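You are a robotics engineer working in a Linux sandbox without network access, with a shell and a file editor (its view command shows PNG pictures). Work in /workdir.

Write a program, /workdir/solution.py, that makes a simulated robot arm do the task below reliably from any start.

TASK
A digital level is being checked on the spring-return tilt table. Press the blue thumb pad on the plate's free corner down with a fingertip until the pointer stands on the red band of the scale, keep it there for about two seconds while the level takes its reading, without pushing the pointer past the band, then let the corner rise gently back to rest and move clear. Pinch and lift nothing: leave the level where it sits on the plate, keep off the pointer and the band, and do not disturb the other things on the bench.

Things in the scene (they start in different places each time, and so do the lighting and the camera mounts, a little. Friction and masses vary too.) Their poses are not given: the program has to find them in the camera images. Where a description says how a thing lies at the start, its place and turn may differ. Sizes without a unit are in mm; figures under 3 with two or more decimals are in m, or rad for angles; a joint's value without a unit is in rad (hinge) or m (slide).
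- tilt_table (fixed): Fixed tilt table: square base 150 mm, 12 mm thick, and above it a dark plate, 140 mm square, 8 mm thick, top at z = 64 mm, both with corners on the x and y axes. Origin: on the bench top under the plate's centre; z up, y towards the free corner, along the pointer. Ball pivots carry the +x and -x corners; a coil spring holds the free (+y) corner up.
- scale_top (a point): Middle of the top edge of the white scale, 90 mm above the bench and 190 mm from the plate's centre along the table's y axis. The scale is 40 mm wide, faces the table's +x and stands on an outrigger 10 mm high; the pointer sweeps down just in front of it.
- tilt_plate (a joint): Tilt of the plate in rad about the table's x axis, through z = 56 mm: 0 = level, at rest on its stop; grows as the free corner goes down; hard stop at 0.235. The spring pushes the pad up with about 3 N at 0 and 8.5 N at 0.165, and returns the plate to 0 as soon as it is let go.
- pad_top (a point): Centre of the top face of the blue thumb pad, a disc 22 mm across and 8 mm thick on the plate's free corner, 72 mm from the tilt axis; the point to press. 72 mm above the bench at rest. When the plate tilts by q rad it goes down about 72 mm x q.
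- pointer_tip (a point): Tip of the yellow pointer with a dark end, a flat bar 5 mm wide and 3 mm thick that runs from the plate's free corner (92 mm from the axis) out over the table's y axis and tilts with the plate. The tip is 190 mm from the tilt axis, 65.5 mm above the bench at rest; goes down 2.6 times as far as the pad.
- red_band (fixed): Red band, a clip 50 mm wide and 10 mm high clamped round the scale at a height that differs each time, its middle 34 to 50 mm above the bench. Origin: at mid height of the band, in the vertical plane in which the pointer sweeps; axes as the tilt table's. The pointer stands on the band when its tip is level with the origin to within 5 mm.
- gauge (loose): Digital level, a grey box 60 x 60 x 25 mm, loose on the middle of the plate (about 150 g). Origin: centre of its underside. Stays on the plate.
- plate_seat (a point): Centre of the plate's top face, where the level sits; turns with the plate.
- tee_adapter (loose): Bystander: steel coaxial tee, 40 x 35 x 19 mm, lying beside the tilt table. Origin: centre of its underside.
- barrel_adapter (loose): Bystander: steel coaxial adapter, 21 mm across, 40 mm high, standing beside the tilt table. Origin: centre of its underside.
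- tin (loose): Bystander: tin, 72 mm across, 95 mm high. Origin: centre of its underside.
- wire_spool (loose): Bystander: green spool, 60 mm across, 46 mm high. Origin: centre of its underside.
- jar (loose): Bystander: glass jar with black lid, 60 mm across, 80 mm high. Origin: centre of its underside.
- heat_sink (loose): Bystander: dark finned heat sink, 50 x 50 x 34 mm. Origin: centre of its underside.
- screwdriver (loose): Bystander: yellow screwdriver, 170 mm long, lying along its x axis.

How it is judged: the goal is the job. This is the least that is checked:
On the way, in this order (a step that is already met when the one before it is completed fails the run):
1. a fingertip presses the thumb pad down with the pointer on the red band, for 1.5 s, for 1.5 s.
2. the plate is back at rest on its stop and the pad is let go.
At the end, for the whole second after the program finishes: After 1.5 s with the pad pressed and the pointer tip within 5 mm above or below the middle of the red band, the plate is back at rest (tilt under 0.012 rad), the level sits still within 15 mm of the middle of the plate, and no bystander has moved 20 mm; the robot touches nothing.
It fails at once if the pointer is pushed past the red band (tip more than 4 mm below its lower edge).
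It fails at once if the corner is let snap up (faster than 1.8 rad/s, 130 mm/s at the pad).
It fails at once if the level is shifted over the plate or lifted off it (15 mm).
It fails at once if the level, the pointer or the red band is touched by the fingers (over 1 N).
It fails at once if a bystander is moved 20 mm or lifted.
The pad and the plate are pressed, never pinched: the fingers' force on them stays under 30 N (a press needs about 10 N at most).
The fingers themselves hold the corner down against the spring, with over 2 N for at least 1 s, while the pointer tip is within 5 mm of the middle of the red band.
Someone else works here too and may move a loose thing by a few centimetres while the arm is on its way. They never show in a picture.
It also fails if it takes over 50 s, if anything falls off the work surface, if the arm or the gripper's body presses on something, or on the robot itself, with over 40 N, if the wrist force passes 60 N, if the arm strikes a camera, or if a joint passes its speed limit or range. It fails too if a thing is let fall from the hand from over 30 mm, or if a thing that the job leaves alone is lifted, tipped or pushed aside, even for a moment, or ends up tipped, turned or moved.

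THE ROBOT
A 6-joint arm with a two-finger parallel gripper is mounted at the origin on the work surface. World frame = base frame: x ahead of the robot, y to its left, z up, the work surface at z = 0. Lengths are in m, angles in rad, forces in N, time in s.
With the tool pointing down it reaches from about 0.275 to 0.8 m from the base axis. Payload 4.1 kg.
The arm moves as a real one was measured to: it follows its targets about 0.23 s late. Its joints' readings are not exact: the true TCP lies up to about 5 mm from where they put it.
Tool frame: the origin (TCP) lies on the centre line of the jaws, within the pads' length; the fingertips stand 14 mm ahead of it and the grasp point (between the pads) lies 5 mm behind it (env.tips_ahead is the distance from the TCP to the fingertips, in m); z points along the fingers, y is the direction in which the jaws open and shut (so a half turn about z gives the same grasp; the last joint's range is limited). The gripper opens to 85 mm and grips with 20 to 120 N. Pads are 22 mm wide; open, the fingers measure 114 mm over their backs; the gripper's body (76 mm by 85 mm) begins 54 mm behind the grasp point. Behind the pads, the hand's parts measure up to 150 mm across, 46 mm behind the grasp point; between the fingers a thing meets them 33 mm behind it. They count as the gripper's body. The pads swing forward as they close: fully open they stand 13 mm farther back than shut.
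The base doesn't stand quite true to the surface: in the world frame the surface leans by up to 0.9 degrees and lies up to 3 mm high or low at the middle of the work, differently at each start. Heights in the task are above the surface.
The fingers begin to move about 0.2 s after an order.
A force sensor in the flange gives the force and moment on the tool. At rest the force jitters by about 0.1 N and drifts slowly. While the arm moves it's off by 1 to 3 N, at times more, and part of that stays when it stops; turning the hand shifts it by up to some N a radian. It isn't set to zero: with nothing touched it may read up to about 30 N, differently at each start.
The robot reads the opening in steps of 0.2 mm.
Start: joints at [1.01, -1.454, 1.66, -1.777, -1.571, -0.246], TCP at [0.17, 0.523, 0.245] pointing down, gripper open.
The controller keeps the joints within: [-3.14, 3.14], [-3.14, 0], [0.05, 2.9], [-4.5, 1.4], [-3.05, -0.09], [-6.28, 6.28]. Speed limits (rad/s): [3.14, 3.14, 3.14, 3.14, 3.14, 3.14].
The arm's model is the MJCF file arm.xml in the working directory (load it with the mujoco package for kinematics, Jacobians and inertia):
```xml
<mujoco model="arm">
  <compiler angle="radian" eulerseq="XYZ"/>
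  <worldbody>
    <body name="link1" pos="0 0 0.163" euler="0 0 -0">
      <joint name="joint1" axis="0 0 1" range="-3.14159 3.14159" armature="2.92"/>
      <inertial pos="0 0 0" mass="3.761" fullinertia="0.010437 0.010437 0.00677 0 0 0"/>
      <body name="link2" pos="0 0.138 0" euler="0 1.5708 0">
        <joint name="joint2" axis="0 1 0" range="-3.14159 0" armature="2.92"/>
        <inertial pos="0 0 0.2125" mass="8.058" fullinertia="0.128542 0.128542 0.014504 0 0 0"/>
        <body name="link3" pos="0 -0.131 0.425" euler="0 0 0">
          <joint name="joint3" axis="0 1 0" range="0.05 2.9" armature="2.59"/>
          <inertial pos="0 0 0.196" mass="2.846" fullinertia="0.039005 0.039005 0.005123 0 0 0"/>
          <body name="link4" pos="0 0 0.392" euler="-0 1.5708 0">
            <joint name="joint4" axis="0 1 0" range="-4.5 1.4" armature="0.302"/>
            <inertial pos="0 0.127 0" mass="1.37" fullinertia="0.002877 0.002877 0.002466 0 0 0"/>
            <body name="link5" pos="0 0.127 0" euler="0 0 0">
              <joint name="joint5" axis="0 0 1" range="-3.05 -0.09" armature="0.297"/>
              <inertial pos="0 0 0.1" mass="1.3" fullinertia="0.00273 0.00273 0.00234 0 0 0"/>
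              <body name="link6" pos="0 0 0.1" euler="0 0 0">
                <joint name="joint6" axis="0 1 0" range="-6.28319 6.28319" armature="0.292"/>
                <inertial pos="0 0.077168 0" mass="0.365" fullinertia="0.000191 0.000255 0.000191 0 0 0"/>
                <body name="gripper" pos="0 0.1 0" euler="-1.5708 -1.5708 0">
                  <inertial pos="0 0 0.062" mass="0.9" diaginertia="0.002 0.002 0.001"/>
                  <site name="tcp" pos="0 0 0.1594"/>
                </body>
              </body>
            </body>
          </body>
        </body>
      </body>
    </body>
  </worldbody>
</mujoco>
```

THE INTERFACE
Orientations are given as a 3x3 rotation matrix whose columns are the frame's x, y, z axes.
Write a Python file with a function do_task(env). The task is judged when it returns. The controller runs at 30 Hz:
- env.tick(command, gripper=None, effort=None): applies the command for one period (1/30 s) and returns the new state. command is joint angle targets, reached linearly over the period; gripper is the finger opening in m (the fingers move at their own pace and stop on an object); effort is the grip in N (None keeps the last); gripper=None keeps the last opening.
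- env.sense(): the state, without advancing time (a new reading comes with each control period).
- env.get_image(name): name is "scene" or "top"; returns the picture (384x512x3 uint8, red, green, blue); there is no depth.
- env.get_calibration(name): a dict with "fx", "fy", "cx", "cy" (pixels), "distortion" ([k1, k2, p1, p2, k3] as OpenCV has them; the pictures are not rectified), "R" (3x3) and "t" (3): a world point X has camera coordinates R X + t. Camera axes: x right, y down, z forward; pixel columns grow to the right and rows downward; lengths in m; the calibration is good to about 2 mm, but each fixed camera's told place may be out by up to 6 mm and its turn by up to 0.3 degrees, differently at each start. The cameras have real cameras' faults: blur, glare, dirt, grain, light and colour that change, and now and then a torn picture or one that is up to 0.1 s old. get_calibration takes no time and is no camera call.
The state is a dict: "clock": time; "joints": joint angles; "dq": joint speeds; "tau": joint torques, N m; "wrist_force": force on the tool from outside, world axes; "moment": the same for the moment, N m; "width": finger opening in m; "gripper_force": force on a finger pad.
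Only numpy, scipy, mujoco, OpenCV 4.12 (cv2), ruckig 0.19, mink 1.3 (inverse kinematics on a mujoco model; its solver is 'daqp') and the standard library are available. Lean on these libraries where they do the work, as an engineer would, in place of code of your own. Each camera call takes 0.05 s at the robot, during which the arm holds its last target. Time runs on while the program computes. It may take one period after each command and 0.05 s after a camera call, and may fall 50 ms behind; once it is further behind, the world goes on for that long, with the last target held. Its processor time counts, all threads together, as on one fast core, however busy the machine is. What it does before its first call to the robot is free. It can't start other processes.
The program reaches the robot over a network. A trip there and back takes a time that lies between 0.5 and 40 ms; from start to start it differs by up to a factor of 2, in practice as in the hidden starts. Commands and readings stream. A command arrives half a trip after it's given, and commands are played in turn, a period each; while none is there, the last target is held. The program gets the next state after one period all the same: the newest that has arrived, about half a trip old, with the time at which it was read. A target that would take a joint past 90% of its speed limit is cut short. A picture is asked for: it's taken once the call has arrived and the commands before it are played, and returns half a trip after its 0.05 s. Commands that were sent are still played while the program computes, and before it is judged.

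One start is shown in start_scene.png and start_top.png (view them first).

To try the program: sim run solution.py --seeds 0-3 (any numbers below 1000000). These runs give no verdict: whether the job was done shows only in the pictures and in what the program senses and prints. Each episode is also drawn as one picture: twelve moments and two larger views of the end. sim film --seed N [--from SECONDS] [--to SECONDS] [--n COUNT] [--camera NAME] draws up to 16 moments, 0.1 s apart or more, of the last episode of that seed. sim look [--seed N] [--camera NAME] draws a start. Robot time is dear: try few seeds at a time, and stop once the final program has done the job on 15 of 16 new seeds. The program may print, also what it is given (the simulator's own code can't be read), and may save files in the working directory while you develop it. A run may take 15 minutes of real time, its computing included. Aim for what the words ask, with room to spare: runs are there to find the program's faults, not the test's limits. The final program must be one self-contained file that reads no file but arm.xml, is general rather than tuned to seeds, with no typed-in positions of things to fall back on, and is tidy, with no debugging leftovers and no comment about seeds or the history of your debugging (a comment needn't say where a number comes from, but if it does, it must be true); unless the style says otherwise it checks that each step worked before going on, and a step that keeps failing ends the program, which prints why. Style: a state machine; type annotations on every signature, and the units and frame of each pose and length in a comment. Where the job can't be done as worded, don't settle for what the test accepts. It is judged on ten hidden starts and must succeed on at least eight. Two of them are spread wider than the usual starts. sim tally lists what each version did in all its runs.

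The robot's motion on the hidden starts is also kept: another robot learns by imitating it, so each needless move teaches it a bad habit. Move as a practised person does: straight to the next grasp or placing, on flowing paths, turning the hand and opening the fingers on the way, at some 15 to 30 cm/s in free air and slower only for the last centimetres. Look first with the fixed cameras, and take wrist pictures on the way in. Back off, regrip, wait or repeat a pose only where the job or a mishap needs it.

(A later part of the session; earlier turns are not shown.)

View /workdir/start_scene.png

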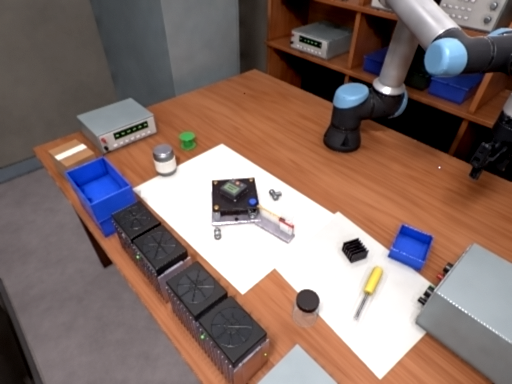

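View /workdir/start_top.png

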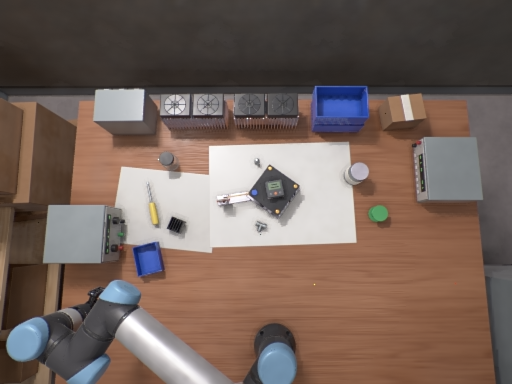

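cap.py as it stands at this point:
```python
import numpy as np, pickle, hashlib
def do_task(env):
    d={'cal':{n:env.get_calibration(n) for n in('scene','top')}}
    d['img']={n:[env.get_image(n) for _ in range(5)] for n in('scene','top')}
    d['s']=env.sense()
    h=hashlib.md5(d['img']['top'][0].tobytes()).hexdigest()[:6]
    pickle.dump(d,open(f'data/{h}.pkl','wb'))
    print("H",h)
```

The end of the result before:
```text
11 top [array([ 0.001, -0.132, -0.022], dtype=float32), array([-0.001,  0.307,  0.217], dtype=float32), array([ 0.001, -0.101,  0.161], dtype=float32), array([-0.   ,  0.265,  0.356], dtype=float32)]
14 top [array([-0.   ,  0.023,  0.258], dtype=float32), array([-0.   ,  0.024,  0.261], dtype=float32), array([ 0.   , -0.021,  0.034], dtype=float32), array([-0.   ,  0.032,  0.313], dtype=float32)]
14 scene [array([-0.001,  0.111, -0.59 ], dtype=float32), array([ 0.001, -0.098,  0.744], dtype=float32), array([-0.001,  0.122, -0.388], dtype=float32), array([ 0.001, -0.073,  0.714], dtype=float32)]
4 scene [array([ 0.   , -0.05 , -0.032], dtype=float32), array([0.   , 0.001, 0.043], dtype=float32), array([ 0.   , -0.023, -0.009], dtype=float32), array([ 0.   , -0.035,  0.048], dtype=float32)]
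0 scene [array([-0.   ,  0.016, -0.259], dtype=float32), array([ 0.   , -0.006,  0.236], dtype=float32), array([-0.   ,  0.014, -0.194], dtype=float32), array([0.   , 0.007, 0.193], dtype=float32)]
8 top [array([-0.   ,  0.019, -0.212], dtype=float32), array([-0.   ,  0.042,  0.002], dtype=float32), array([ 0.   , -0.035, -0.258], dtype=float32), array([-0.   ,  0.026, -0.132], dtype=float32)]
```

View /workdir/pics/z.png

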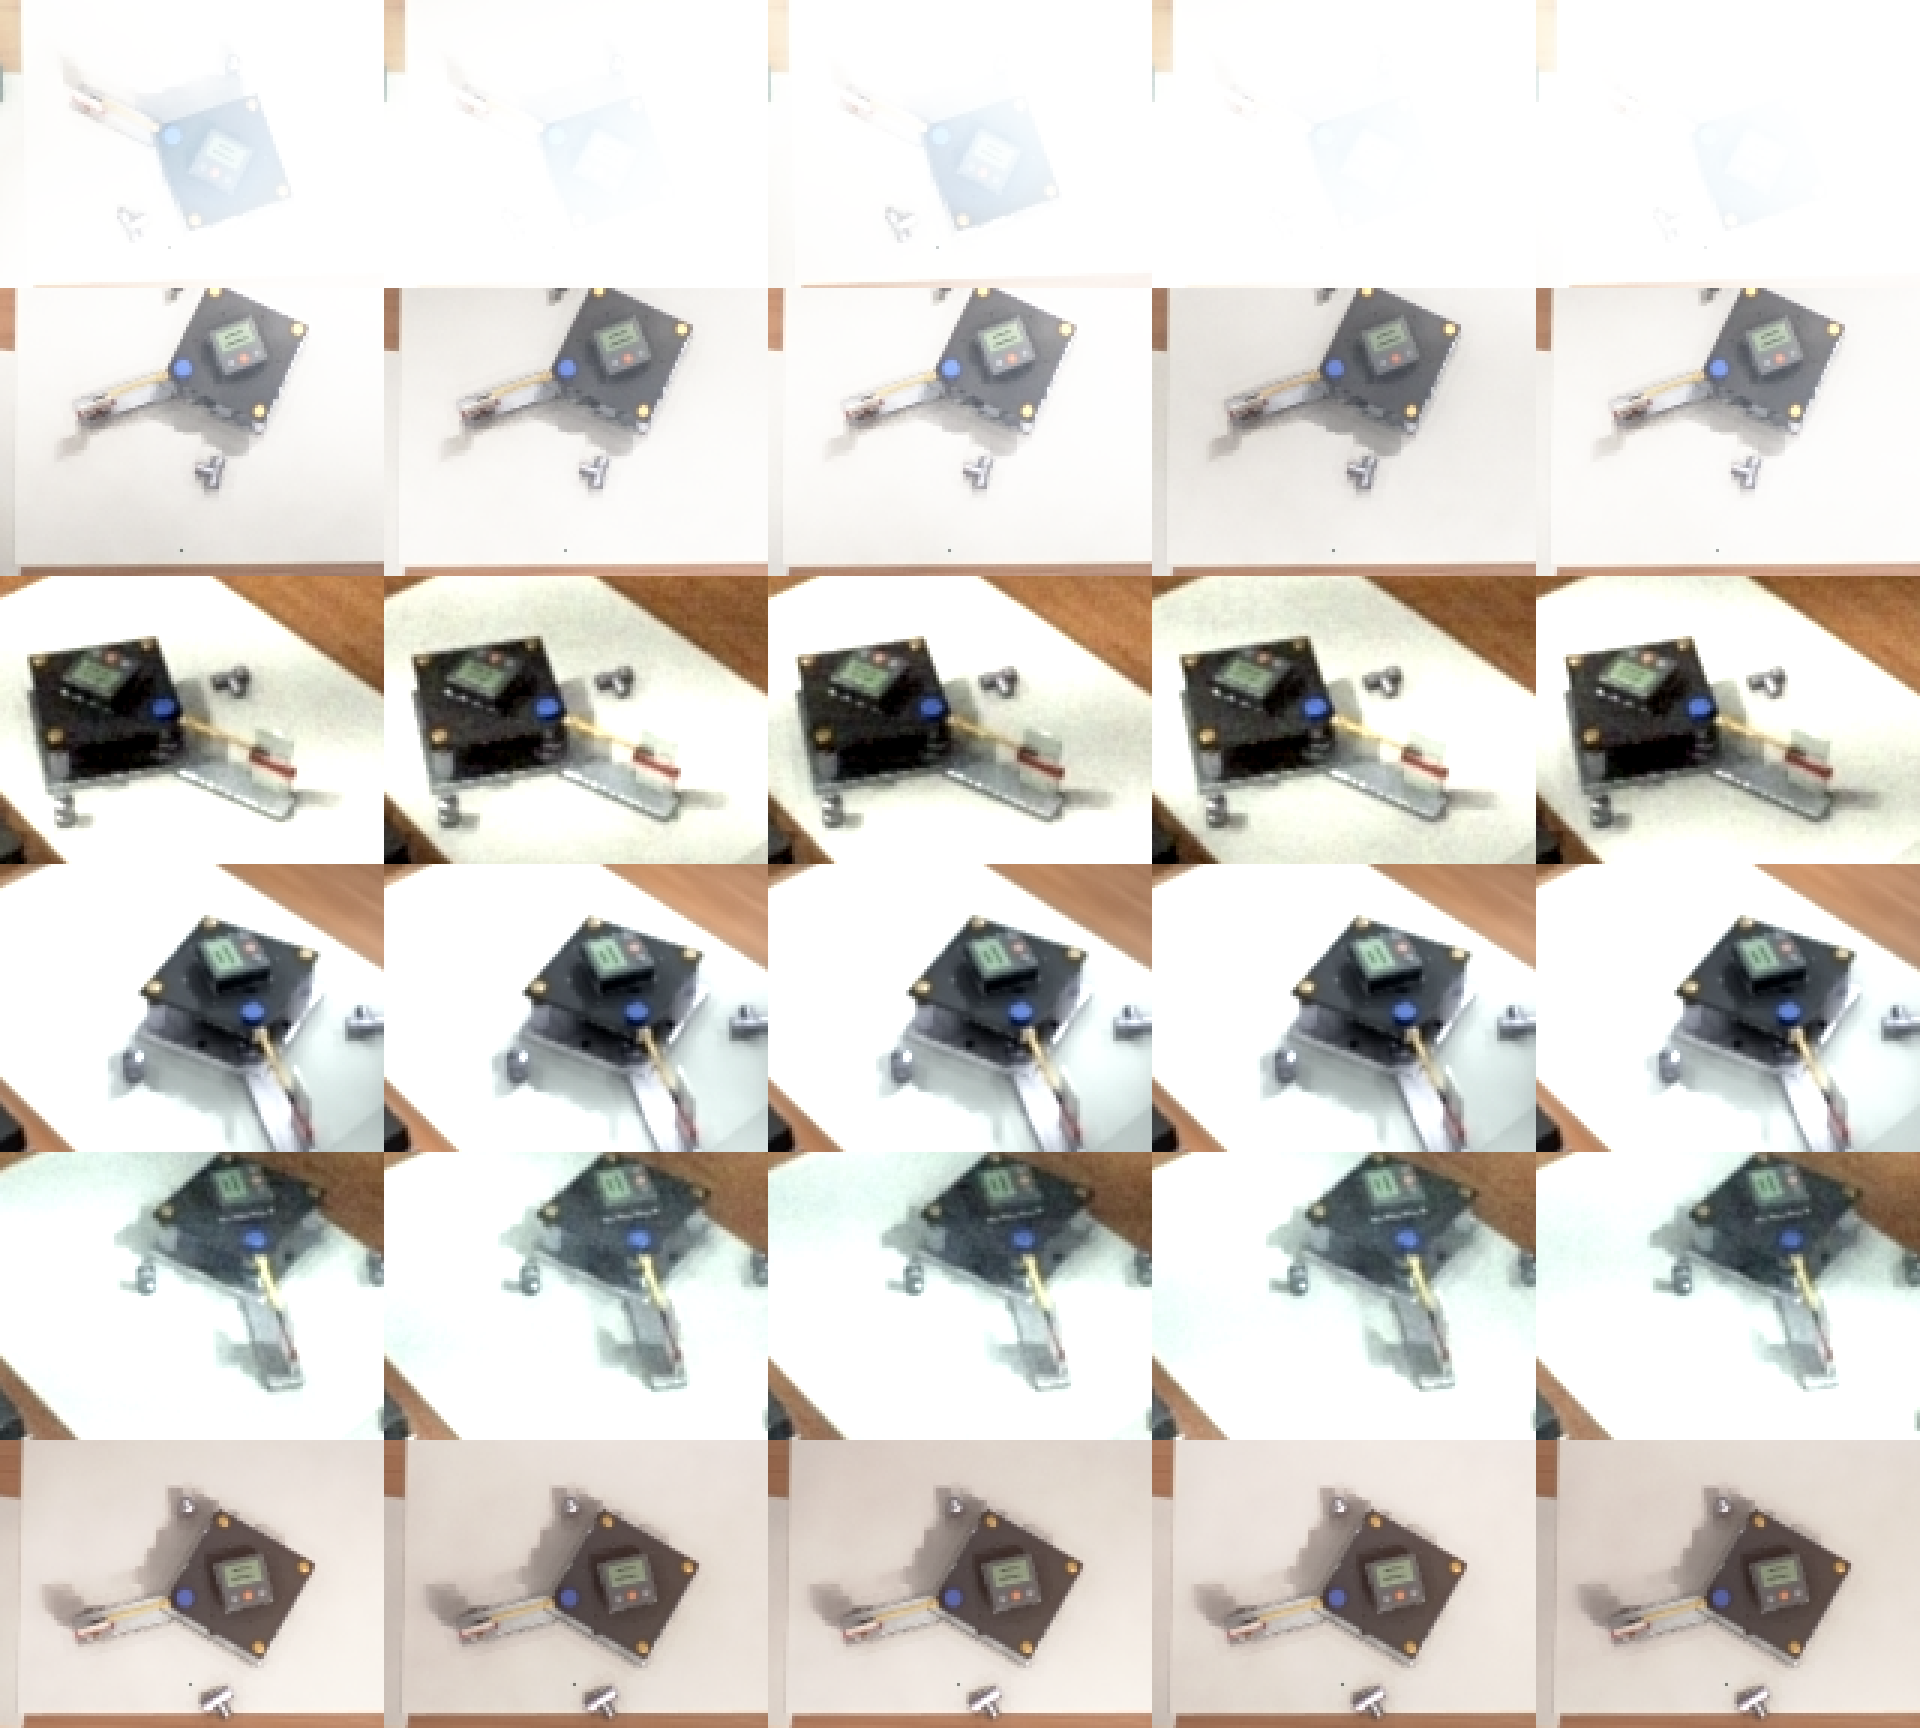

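```bash
cd /workdir; cat > coarse.py <<'E'
import pickle,cv2,numpy as np,time
def proj(c,P):
    p=P@c['R'].T+c['t'];x=p[...,0]/p[...,2];y=p[...,1]/p[...,2];k1,k2,p1,p2,k3=c['distortion'];r=x*x+y*y
    f=1+r*(k1+r*(k2+r*k3))
    return np.stack([c['fx']*(x*f+2*p1*x*y+p2*(r+2*x*x))+c['cx'],c['fy']*(y*f+p1*(r+2*y*y)+2*p2*x*y)+c['cy']],-1)
G=.004
def feat(im):
    r,g,b=cv2.split(im);f=cv2.merge([(r+g+b)/3,2*(b-(r+g)/2)])
    return cv2.GaussianBlur(f,(0,0),.8)-cv2.GaussianBlur(f,(0,0),4)
def tmpl(yaw):
    a=np.arange(-42,43)*G;X,Y=np.meshgrid(a,a,indexing='ij');x=X*np.cos(yaw)+Y*np.sin(yaw);y=-X*np.sin(yaw)+Y*np.cos(yaw)
    t=np.full(X.shape+(3,),170,np.float32);t[abs(x)+abs(y)<.099]=50
    t[np.hypot(x,y)<.022]=100
    t[np.hypot(x,y-.072)<.012]=(50,80,200)
    for a,b in((.08,0),(-.08,0),(0,-.08)):t[np.hypot(x-a,y-b)<.008]=(210,170,80)
    t[(abs(x)<.004)&(y>.092)&(y<.165)]=(220,200,100)
    return feat(t)[8:-8,8:-8]
def coarse(d):
    xs=np.arange(.2,.95,G);ys=np.arange(-.45,.45,G);X,Y=np.meshgrid(xs,ys,indexing='ij');P=np.stack([X,Y,X*0+.068],-1)
    F=[feat(cv2.remap(np.mean(d['img'][n],0).astype(np.float32),proj(d['cal'][n],P).astype(np.float32),None,1,borderMode=cv2.BORDER_REPLICATE)) for n in('scene','top')]
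    best=(-9,)
    for yaw in np.radians(np.arange(-90,91,5)):
        t=tmpl(yaw);S=[cv2.matchTemplate(f,t,cv2.TM_CCORR_NORMED) for f in F]
        s=sum(cv2.dilate(a,np.ones((3,3)))+.2*a for a in S);i,j=np.unravel_index(s.argmax(),s.shape)
        if s[i,j]>best[0]:best=(s[i,j],xs[i+34],ys[j+34],yaw,[a[i-2:i+3,j-2:j+3].max() for a in S])
    return best
if __name__=='__main__':
  o=[]
  for s in range(16):
    d=pickle.load(open(f'data/s{s}.pkl','rb'));t=time.process_time();b=coarse(d);print(s,np.round(b[:4],3),np.round(b[4],2),time.process_time()-t);o.append(b[1:4])
  np.save('data/coarse.npy',o)
  acc=[]
  for n in('top','scene'):
   A=0
   for s in range(16):
    d=pickle.load(open(f'data/s{s}.pkl','rb'));x0,y0,w=o[s]
    x,y=np.meshgrid(np.arange(-.12,.12,.0005),np.arange(-.12,.25,.0005))
    P=np.stack([x0+x*np.cos(w)-y*np.sin(w),y0+x*np.sin(w)+y*np.cos(w),x*0+.064],-1)
    A=A+cv2.remap(np.mean(d['img'][n],0).astype(np.float32),proj(d['cal'][n],P).astype(np.float32),None,2)/16
   acc.append(A)
  cv2.imwrite('pics/z.png',np.hstack(acc)[...,::-1])
E
python coarse.py; sim run cap.py --seeds 9 --film; ls pics
```

```text
0 [ 1.069  0.46  -0.018 -0.524] [0.42 0.58] 0.36778808099999993
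1 [ 1.249  0.612 -0.062  0.436] [0.44 0.69] 0.28731288999999993
2 [ 1.044  0.492 -0.078 -0.436] [0.36 0.62] 0.293190898
3 [ 1.143  0.504 -0.186  0.087] [0.38 0.61] 0.363254599
4 [ 1.472  0.524  0.054 -0.436] [0.45 0.78] 0.29321522700000013
5 [ 1.331  0.58  -0.074 -0.262] [0.42 0.7 ] 0.3437402170000001
6 [ 1.258  0.624 -0.102 -0.087] [0.45 0.62] 0.34818254100000035
7 [ 1.292  0.464  0.014 -0.262] [0.41 0.68] 0.3440199970000002
8 [ 0.967  0.52  -0.042  0.262] [0.07 0.75] 0.3606887969999999
9 [ 1.307  0.612 -0.142  0.262] [0.41 0.7 ] 0.3511595860000001
10 [ 1.181  0.628 -0.194 -0.349] [0.4  0.61] 0.2987153349999998
11 [ 1.013  0.504 -0.01  -0.436] [0.4  0.47] 0.29244642799999987
12 [ 1.461  0.548  0.066 -0.349] [0.47 0.76] 0.317697667
13 [ 1.323  0.56  -0.054 -0.262] [0.45 0.66] 0.3279742490000004
14 [ 1.354  0.628 -0.03   0.349] [0.5  0.64] 0.30065137700000033
15 [ 1.305  0.456  0.058 -0.436] [0.43 0.67] 0.3030661799999992
seed 9: ran (1.83 s)
  peaks (forces smoothed over 0.04 s; joint_speed as a share of its limit): {'wrist_N': 0.02, 'joint_speed': 0.0}
  printed:
    H 99bf66
1 run
all_scene.png
all_top.png
look_1.png
look_2.png
part_0_1.png
z.png
[ WARN:0@6.360] global loadsave.cpp:1063 imwrite_ Unsupported depth image for selected encoder is fallbacked to CV_8U.
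```

View /workdir/pics/z.png

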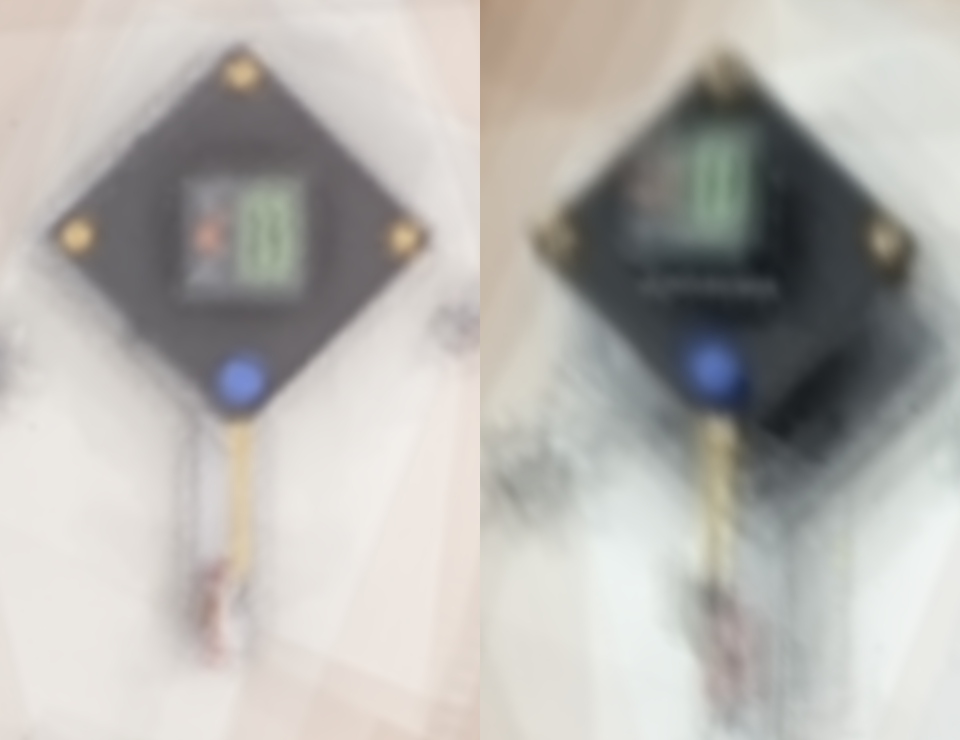

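```bash
cd /workdir; cat > fit.py <<'E'
import os
os.environ['OPENBLAS_NUM_THREADS']='1';os.environ['OMP_NUM_THREADS']='1'
import pickle,cv2,numpy as np,time,json
cv2.setNumThreads(1)
from coarse import proj
GEO=dict(kr=82,kR=7,kh=5,ow=18,ox=-3,oy=216,sx=-8,st=1.5,bx=-8,bt=4,dk=168,pr=82,pR=8,padR=11,pw=2.5,bw=25,bh=5,sw=20,stop=90,tip=190,pl=99,dx=13,dw=13,dl=23,spy=72,spR=10,by=190)
if os.path.exists('geo.json'):GEO.update(json.load(open('geo.json')))
OPT=dict(gam=1.,hp=.85,hs=2.,c=2.,cw=1.)
def rect(x0,x1,y0,y1):return np.array([[x1,y0],[x1,y1],[x0,y1],[x0,y0]],float)
def disc(x,y,r,n=12):
    a=np.arange(n)*2*np.pi/n;r=r*(1.023 if n==12 else 1);return np.stack([x+r*np.cos(a),y+r*np.sin(a)],1)
def solids(g,front):
    S=[(disc(0,0,106,4),0,12,0),(rect(g['ox']-g['ow'],g['ox']+g['ow'],92,g['oy']),0,10,0)]
    S+=[(disc(x*g['pr'],y*g['pr'],g['pR']),12,56,0) for x,y in((0,-1),(-1,0),(1,0))]+[(disc(0,g['spy'],g['spR']),12,50,0)]
    S+=[(disc(0,0,g['pl'],4),56,64,1)]
    S+=[(disc(x*g['kr'],y*g['kr'],g['kR']),64,64+g['kh'],1) for x,y in((0,-1),(-1,0),(1,0))]
    S+=[(disc(0,72,g['padR']),64,72,1)]
    P=[(rect(-g['pw'],g['pw'],92,g['dk']),64,67,1),(rect(-g['pw'],g['pw'],g['dk'],g['tip']),64,67,1)]
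    sc=rect(g['sx']-g['st'],g['sx']+g['st'],190-g['sw'],190+g['sw']);h=g['h']
    C=[(sc,10,h-g['bh'],0),(rect(g['bx']-g['bt'],g['bx']+g['bt'],g['by']-g['bw'],g['by']+g['bw']),h-g['bh'],h+g['bh'],0),(sc,h+g['bh'],g['stop'],0)]
    S=list(enumerate(S+C+P))
    return S if front else S[:-5]+S[-2:]+S[-5:-2]
NS=16;NL=1+NS*5;SS=5
YCC=np.array([[.299,.587,.114],[.5,-.419,-.081],[-.169,-.331,.5]],np.float32)
def rot(g):
    return cv2.Rodrigues(np.array([0,0,g['yaw']],float))[0]@cv2.Rodrigues(np.array([g['rx'],g['ry'],0.]))[0]
class Fit:
    def __init__(s,img,cal,g):
        s.cal=cal;s.g=dict(GEO,z=0,rx=0,ry=0,h=42,q=0,sl=.6,sc=1.1);s.g.update(g)
        pts=np.vstack([np.c_[o,np.full(len(o),z)] for _,(o,a,b,_) in solids(s.g,1) for z in(a,b)])
        uv=s.px(s.g,pts);s.o=np.maximum(uv.min(0).astype(int)-8,0);e=np.minimum(uv.max(0).astype(int)+9,[512,384])
        s.raw=img[s.o[1]:e[1],s.o[0]:e[0]].astype(np.float32);s.H,s.W=s.raw.shape[:2]
        s.im=255*(s.raw/255)**OPT['gam']
        s.idx=np.kron(np.arange(s.H*s.W).reshape(s.H,s.W),np.ones((SS,SS),int))
        s.w=None;s.tg=s.im.copy();s.hide=[]
    def px(s,g,P):return proj(s.cal,(P@rot(g).T+[g['x'],g['y'],g['z']])*1e-3)
    def labels(s,g):
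        R=rot(g);eye=R.T@(-s.cal['R'].T@s.cal['t']*1e3-[g['x'],g['y'],g['z']])
        L=np.zeros((s.H*SS,s.W*SS),np.uint8);Q=cv2.Rodrigues(np.array([-g['q'],0,0.]))[0]
        S=solids(g,eye[0]>g['sx']);V=[]
        for i,(o,a,b,t) in S:
            n=len(o);v=np.empty((2*n,3));v[:n,:2]=o;v[n:,:2]=o;v[:n,2]=a;v[n:,2]=b
            V.append((v-[0,0,56])@Q.T+[0,0,56] if t else v)
        U=np.rint(((s.px(g,np.vstack(V))-s.o+.5)*SS-.5)*16).astype(np.int32);k=0
        for i,(o,a,b,t) in S:
            n=len(o);u=U[k:k+2*n];k+=2*n
            if n>4:cv2.fillConvexPoly(L,cv2.convexHull(u),2+5*i,8,4)
            else:
              for j in range(4):
                m=(j+1)%4;d=o[m]-o[j]
                if d[1]*(eye[0]-o[j,0])-d[0]*(eye[1]-o[j,1])>0:cv2.fillConvexPoly(L,u[[j,m,m+4,j+4]],2+5*i+j,8,4)
            cv2.fillConvexPoly(L,u[n:],1+5*i,8,4)
        return L
    def hp(s,a):return a-OPT['hp']*cv2.GaussianBlur(a,(0,0),OPT['hs'])
    def draw(s,g,L=None):
        if L is None:L=s.labels(g)
        a=[cv2.GaussianBlur(cv2.resize(cv2.LUT(L,s.col[c]),(s.W,s.H),interpolation=cv2.INTER_AREA),(9,9),g['sc' if c else 'sl']) for c in range(3)]
        return cv2.merge(a)
    def colours(s,g,reweigh=True):
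        L=s.labels(g)
        if reweigh:
            m=cv2.dilate((L[SS//2::SS,SS//2::SS]>0).astype(np.uint8),np.ones((7,7),np.uint8))
            for lv in [np.array([[x,y,z] for x in(-38,38) for y in(-38,38) for z in(64,92)],float)]+s.hide:
                cv2.fillConvexPoly(m,cv2.convexHull(np.rint(s.px(g,lv)-s.o).astype(np.int32)),0)
            s.m=m>0
        used=np.flatnonzero(np.bincount(L.ravel()));n=len(used);mp=np.zeros(256,np.uint8);mp[used]=np.arange(n)
        C=np.bincount((s.idx*n+cv2.LUT(L,mp)).ravel(),minlength=s.H*s.W*n).reshape(s.H,s.W,n).astype(np.float32)/SS**2
        B=[s.hp(cv2.GaussianBlur(C,(9,9),g[k]))[s.m] for k in('sl','sc')];B.append(B[1])
        T=s.hp(s.tg@YCC.T)[s.m]
        if s.w is None:s.w=np.ones((s.H,s.W,3),np.float32)/np.float32([15,4,4])**2
        w=s.w[s.m];s.col=np.zeros((3,256),np.float32);s.N=[];s.B=B
        own=(used-1)//5;same=(own[:,None]==own).astype(float);D=np.eye(n)-same/same.sum(1);pen=0
        for c in range(3):
            P=D/(30**2 if c==0 else 4**2)+1e-6*np.eye(n)
            N=(B[c].T*w[:,c])@B[c]+P;s.N.append(N)
            x=np.linalg.solve(N,B[c].T@(w[:,c]*T[:,c]));s.col[c,used]=x;pen+=x@P@x
        s.pred=s.draw(g,L);s.r=s.hp(s.tg@YCC.T-s.pred)
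        if reweigh:
            s.sig=np.maximum(1.5*np.median(abs(s.r[s.m]),0),.5)*np.float32([1,OPT['cw'],OPT['cw']])
            s.w=1/(s.sig**2+(s.r/OPT['c'])**2)
            s.tg=np.where(s.raw>250,np.clip(s.pred@np.linalg.inv(YCC).T,s.im,400),s.im).astype(np.float32)
        return pen+(OPT['c']**2*np.log1p((s.r[s.m]/s.sig/OPT['c'])**2)).sum()
    def normal(s,keys):
        s.cost=s.colours(s.g);J=[]
        for k in keys:
            d=STEP.get(k,.7);J.append(s.hp(s.draw({**s.g,k:s.g[k]+d})-s.draw({**s.g,k:s.g[k]-d}))[s.m]/(2*d))
        J=np.array(J,float);w=s.w[s.m];r=s.r[s.m];H=0;b=0
        for c in range(3):
            Jw=J[:,:,c]*w[:,c];X=Jw@s.B[c];N=(s.B[c].T*w[:,c])@s.B[c]
            H=H+Jw@J[:,:,c].T-.8*X@np.linalg.solve(N+np.eye(len(N))*(1e-3 if c==0 else 5e-2),X.T);b=b+Jw@r[:,c]
        H/=6;b/=6
        for i,k in enumerate(keys):
            if k in PRI:m,sd=PRI[k];H[i,i]+=1/sd**2;b[i]+=(m-s.g[k])/sd**2
        return H,b
    def run(s,keys,n):
        for _ in range(n):
            H,b=s.normal(keys);d=1.3*np.linalg.solve(H,b)
            for k,v in zip(keys,d):s.g[k]+=v
            for k in('sl','sc'):s.g[k]=np.clip(s.g[k],.35,2)
        s.sd=dict(zip(keys,np.sqrt(np.diag(np.linalg.inv(H)))))
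    def scan(s,k='h',vals=np.arange(32,53,2.)):
        c=np.array([s.colours({**s.g,k:h},False) for h in vals]);s.g[k]=vals[c.argmin()];return c-c.min()
    def pic(s):
        s.colours(s.g,False);p=255*(np.clip(s.pred@np.linalg.inv(YCC).T,0,255)/255)**(1/OPT['gam']);return s.raw,p
STEP=dict(yaw=.007,rx=.008,ry=.012,q=.008,sl=.08,sc=.1,x=1,y=1,z=1,h=1.2)
PRI=dict(z=(0,4),rx=(0,.008),ry=(0,.008),h=(42,10),sl=(.6,.3),sc=(1,.5))
POSE=['x','y','yaw','z','rx','ry','h','sl','sc']
def full(img,cal,c):
    f=Fit(img,cal,dict(x=c[0]*1e3,y=c[1]*1e3,yaw=c[2]));f.run(POSE[:3],7);f.scan();f.run(POSE,7);return f
def one(a):
    s,n=a;d=pickle.load(open(f'data/s{s}.pkl','rb'))
    return full(np.mean(d['img'][n],0),d['cal'][n],np.load('data/coarse.npy')[s])
def sheet(F,name):
    T=[]
    for f in F:
        t=np.zeros((110,240,3),np.uint8)
        for i,p in enumerate(f.pic()):p=p[:110,:120];t[:p.shape[0],i*120:i*120+p.shape[1]]=p
        T.append(cv2.resize(t,None,fx=4,fy=4,interpolation=0))
    cv2.imwrite(name,np.vstack([np.hstack(T[i:i+2]) for i in range(0,len(T),2)])[...,::-1])
if __name__=='__main__':
    from multiprocessing import Pool
    t=time.time();F=Pool(4).map(one,[(s,n) for s in range(16) for n in('scene','top')]);print((time.time()-t)/8)
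    for i,f in enumerate(F):print(i//2,' '.join(f"{k}={f.g[k]:.3f}" for k in POSE),'sdh %.2f'%f.sd['h'],f.sig.round(1))
    sheet(F[:16:2],'pics/z.png')
E
python fit.py
```

View /workdir/pics/z.png

```text
0.5006166398525238
0 x=453.062 y=-22.451 yaw=-0.486 z=-1.143 rx=0.003 ry=-0.001 h=42.271 sl=0.794 sc=2.000 sdh 1.30 [12.3  0.5  0.5]
0 x=468.672 y=-16.279 yaw=-0.489 z=-2.459 rx=-0.004 ry=-0.001 h=46.872 sl=0.491 sc=1.028 sdh 1.73 [8.8 0.5 0.5]
1 x=613.496 y=-71.686 yaw=0.450 z=-9.488 rx=0.014 ry=-0.010 h=49.202 sl=0.724 sc=2.000 sdh 0.44 [10.6  0.5  0.5]
1 x=606.963 y=-62.091 yaw=0.448 z=-4.835 rx=0.019 ry=0.015 h=51.880 sl=0.480 sc=1.008 sdh 2.10 [6.1 0.5 0.5]
2 x=489.139 y=-75.527 yaw=-0.417 z=-5.786 rx=0.025 ry=-0.001 h=39.653 sl=0.725 sc=2.000 sdh 0.90 [10.6  0.5  0.5]
2 x=494.218 y=-86.011 yaw=-0.412 z=-4.170 rx=0.003 ry=0.004 h=47.376 sl=0.536 sc=1.053 sdh 1.43 [8.6 0.5 0.6]
3 x=504.565 y=-189.086 yaw=0.085 z=-6.106 rx=-0.009 ry=-0.012 h=44.324 sl=0.817 sc=2.000 sdh 0.40 [10.1  0.5  0.5]
3 x=504.302 y=-189.689 yaw=0.082 z=-6.077 rx=0.015 ry=-0.002 h=50.727 sl=0.502 sc=0.985 sdh 1.26 [7.2 0.7 0.5]
4 x=524.263 y=52.482 yaw=-0.423 z=1.205 rx=0.011 ry=-0.001 h=46.473 sl=0.578 sc=2.000 sdh 0.69 [11.7  0.5  0.5]
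4 x=524.373 y=53.289 yaw=-0.425 z=-4.935 rx=0.008 ry=0.002 h=51.891 sl=0.519 sc=1.024 sdh 1.63 [7.  0.6 0.5]
5 x=585.650 y=-75.349 yaw=-0.211 z=-2.041 rx=0.011 ry=-0.013 h=41.774 sl=0.664 sc=2.000 sdh 0.72 [13.6  0.5  0.5]
5 x=579.127 y=-73.625 yaw=-0.223 z=-2.889 rx=0.005 ry=0.016 h=46.550 sl=0.525 sc=1.001 sdh 1.27 [5.2 0.5 0.5]
6 x=625.985 y=-97.346 yaw=-0.131 z=0.865 rx=0.019 ry=-0.006 h=44.354 sl=0.697 sc=2.000 sdh 0.72 [10.9  0.5  0.5]
6 x=618.634 y=-101.258 yaw=-0.124 z=0.271 rx=0.009 ry=0.008 h=47.746 sl=0.470 sc=1.046 sdh 1.22 [8.1 0.6 0.7]
7 x=459.722 y=14.811 yaw=-0.275 z=-2.561 rx=0.021 ry=-0.003 h=35.230 sl=0.716 sc=2.000 sdh 0.61 [8.5 0.5 0.5]
7 x=463.637 y=10.224 yaw=-0.274 z=-3.888 rx=-0.014 ry=-0.003 h=43.945 sl=0.476 sc=1.028 sdh 1.40 [8.7 0.5 0.5]
8 x=516.212 y=-43.916 yaw=0.253 z=-2.468 rx=0.004 ry=-0.022 h=37.616 sl=0.487 sc=0.793 sdh 0.51 [14.3  1.3  1. ]
8 x=521.626 y=-37.695 yaw=0.284 z=0.957 rx=0.012 ry=-0.009 h=47.372 sl=0.505 sc=1.017 sdh 1.92 [6.4 0.5 0.5]
9 x=608.533 y=-144.641 yaw=0.271 z=-4.327 rx=0.005 ry=-0.011 h=47.541 sl=0.667 sc=1.378 sdh 0.41 [10.3  0.7  0.7]
9 x=617.304 y=-147.982 yaw=0.272 z=-7.971 rx=0.000 ry=0.009 h=49.126 sl=0.444 sc=1.003 sdh 1.55 [4.9 0.6 0.7]
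10 x=631.113 y=-192.958 yaw=-0.353 z=-0.344 rx=0.009 ry=-0.015 h=46.615 sl=0.810 sc=2.000 sdh 1.17 [11.8  0.5  0.5]
10 x=625.993 y=-199.023 yaw=-0.358 z=-2.787 rx=0.003 ry=0.021 h=46.099 sl=0.473 sc=1.027 sdh 1.17 [8.5 0.5 0.5]
11 x=502.807 y=-14.628 yaw=-0.469 z=-3.244 rx=0.018 ry=-0.002 h=29.602 sl=0.581 sc=2.000 sdh 0.85 [15.2  0.5  0.5]
11 x=495.745 y=-11.896 yaw=-0.470 z=1.671 rx=0.009 ry=0.006 h=44.533 sl=0.676 sc=0.900 sdh 0.65 [0.8 0.5 0.5]
12 x=550.278 y=63.148 yaw=-0.316 z=-4.302 rx=0.006 ry=-0.002 h=43.406 sl=0.608 sc=2.000 sdh 0.86 [13.   0.5  0.5]
12 x=549.511 y=66.017 yaw=-0.323 z=-1.803 rx=0.007 ry=0.002 h=50.626 sl=0.474 sc=1.061 sdh 2.28 [9.5 0.5 0.5]
13 x=552.802 y=-58.279 yaw=-0.242 z=-3.452 rx=0.007 ry=-0.006 h=44.460 sl=0.649 sc=2.000 sdh 0.78 [10.1  0.6  0.5]
13 x=560.435 y=-55.209 yaw=-0.240 z=-2.696 rx=0.014 ry=0.009 h=52.439 sl=0.481 sc=1.001 sdh 2.79 [6.7 0.5 0.5]
14 x=627.409 y=-33.374 yaw=0.358 z=-6.303 rx=0.010 ry=-0.015 h=47.936 sl=0.746 sc=2.000 sdh 0.34 [11.7  0.5  0.6]
14 x=624.321 y=-31.145 yaw=0.363 z=2.290 rx=0.002 ry=0.012 h=47.822 sl=0.457 sc=1.066 sdh 1.17 [7.  0.5 0.5]
15 x=453.402 y=59.426 yaw=-0.460 z=-5.928 rx=0.017 ry=0.019 h=46.026 sl=0.777 sc=2.000 sdh 0.70 [11.   0.5  0.5]
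15 x=455.123 y=59.266 yaw=-0.454 z=-3.196 rx=0.014 ry=0.011 h=46.450 sl=0.459 sc=1.003 sdh 0.40 [8.5 0.5 0.5]
```

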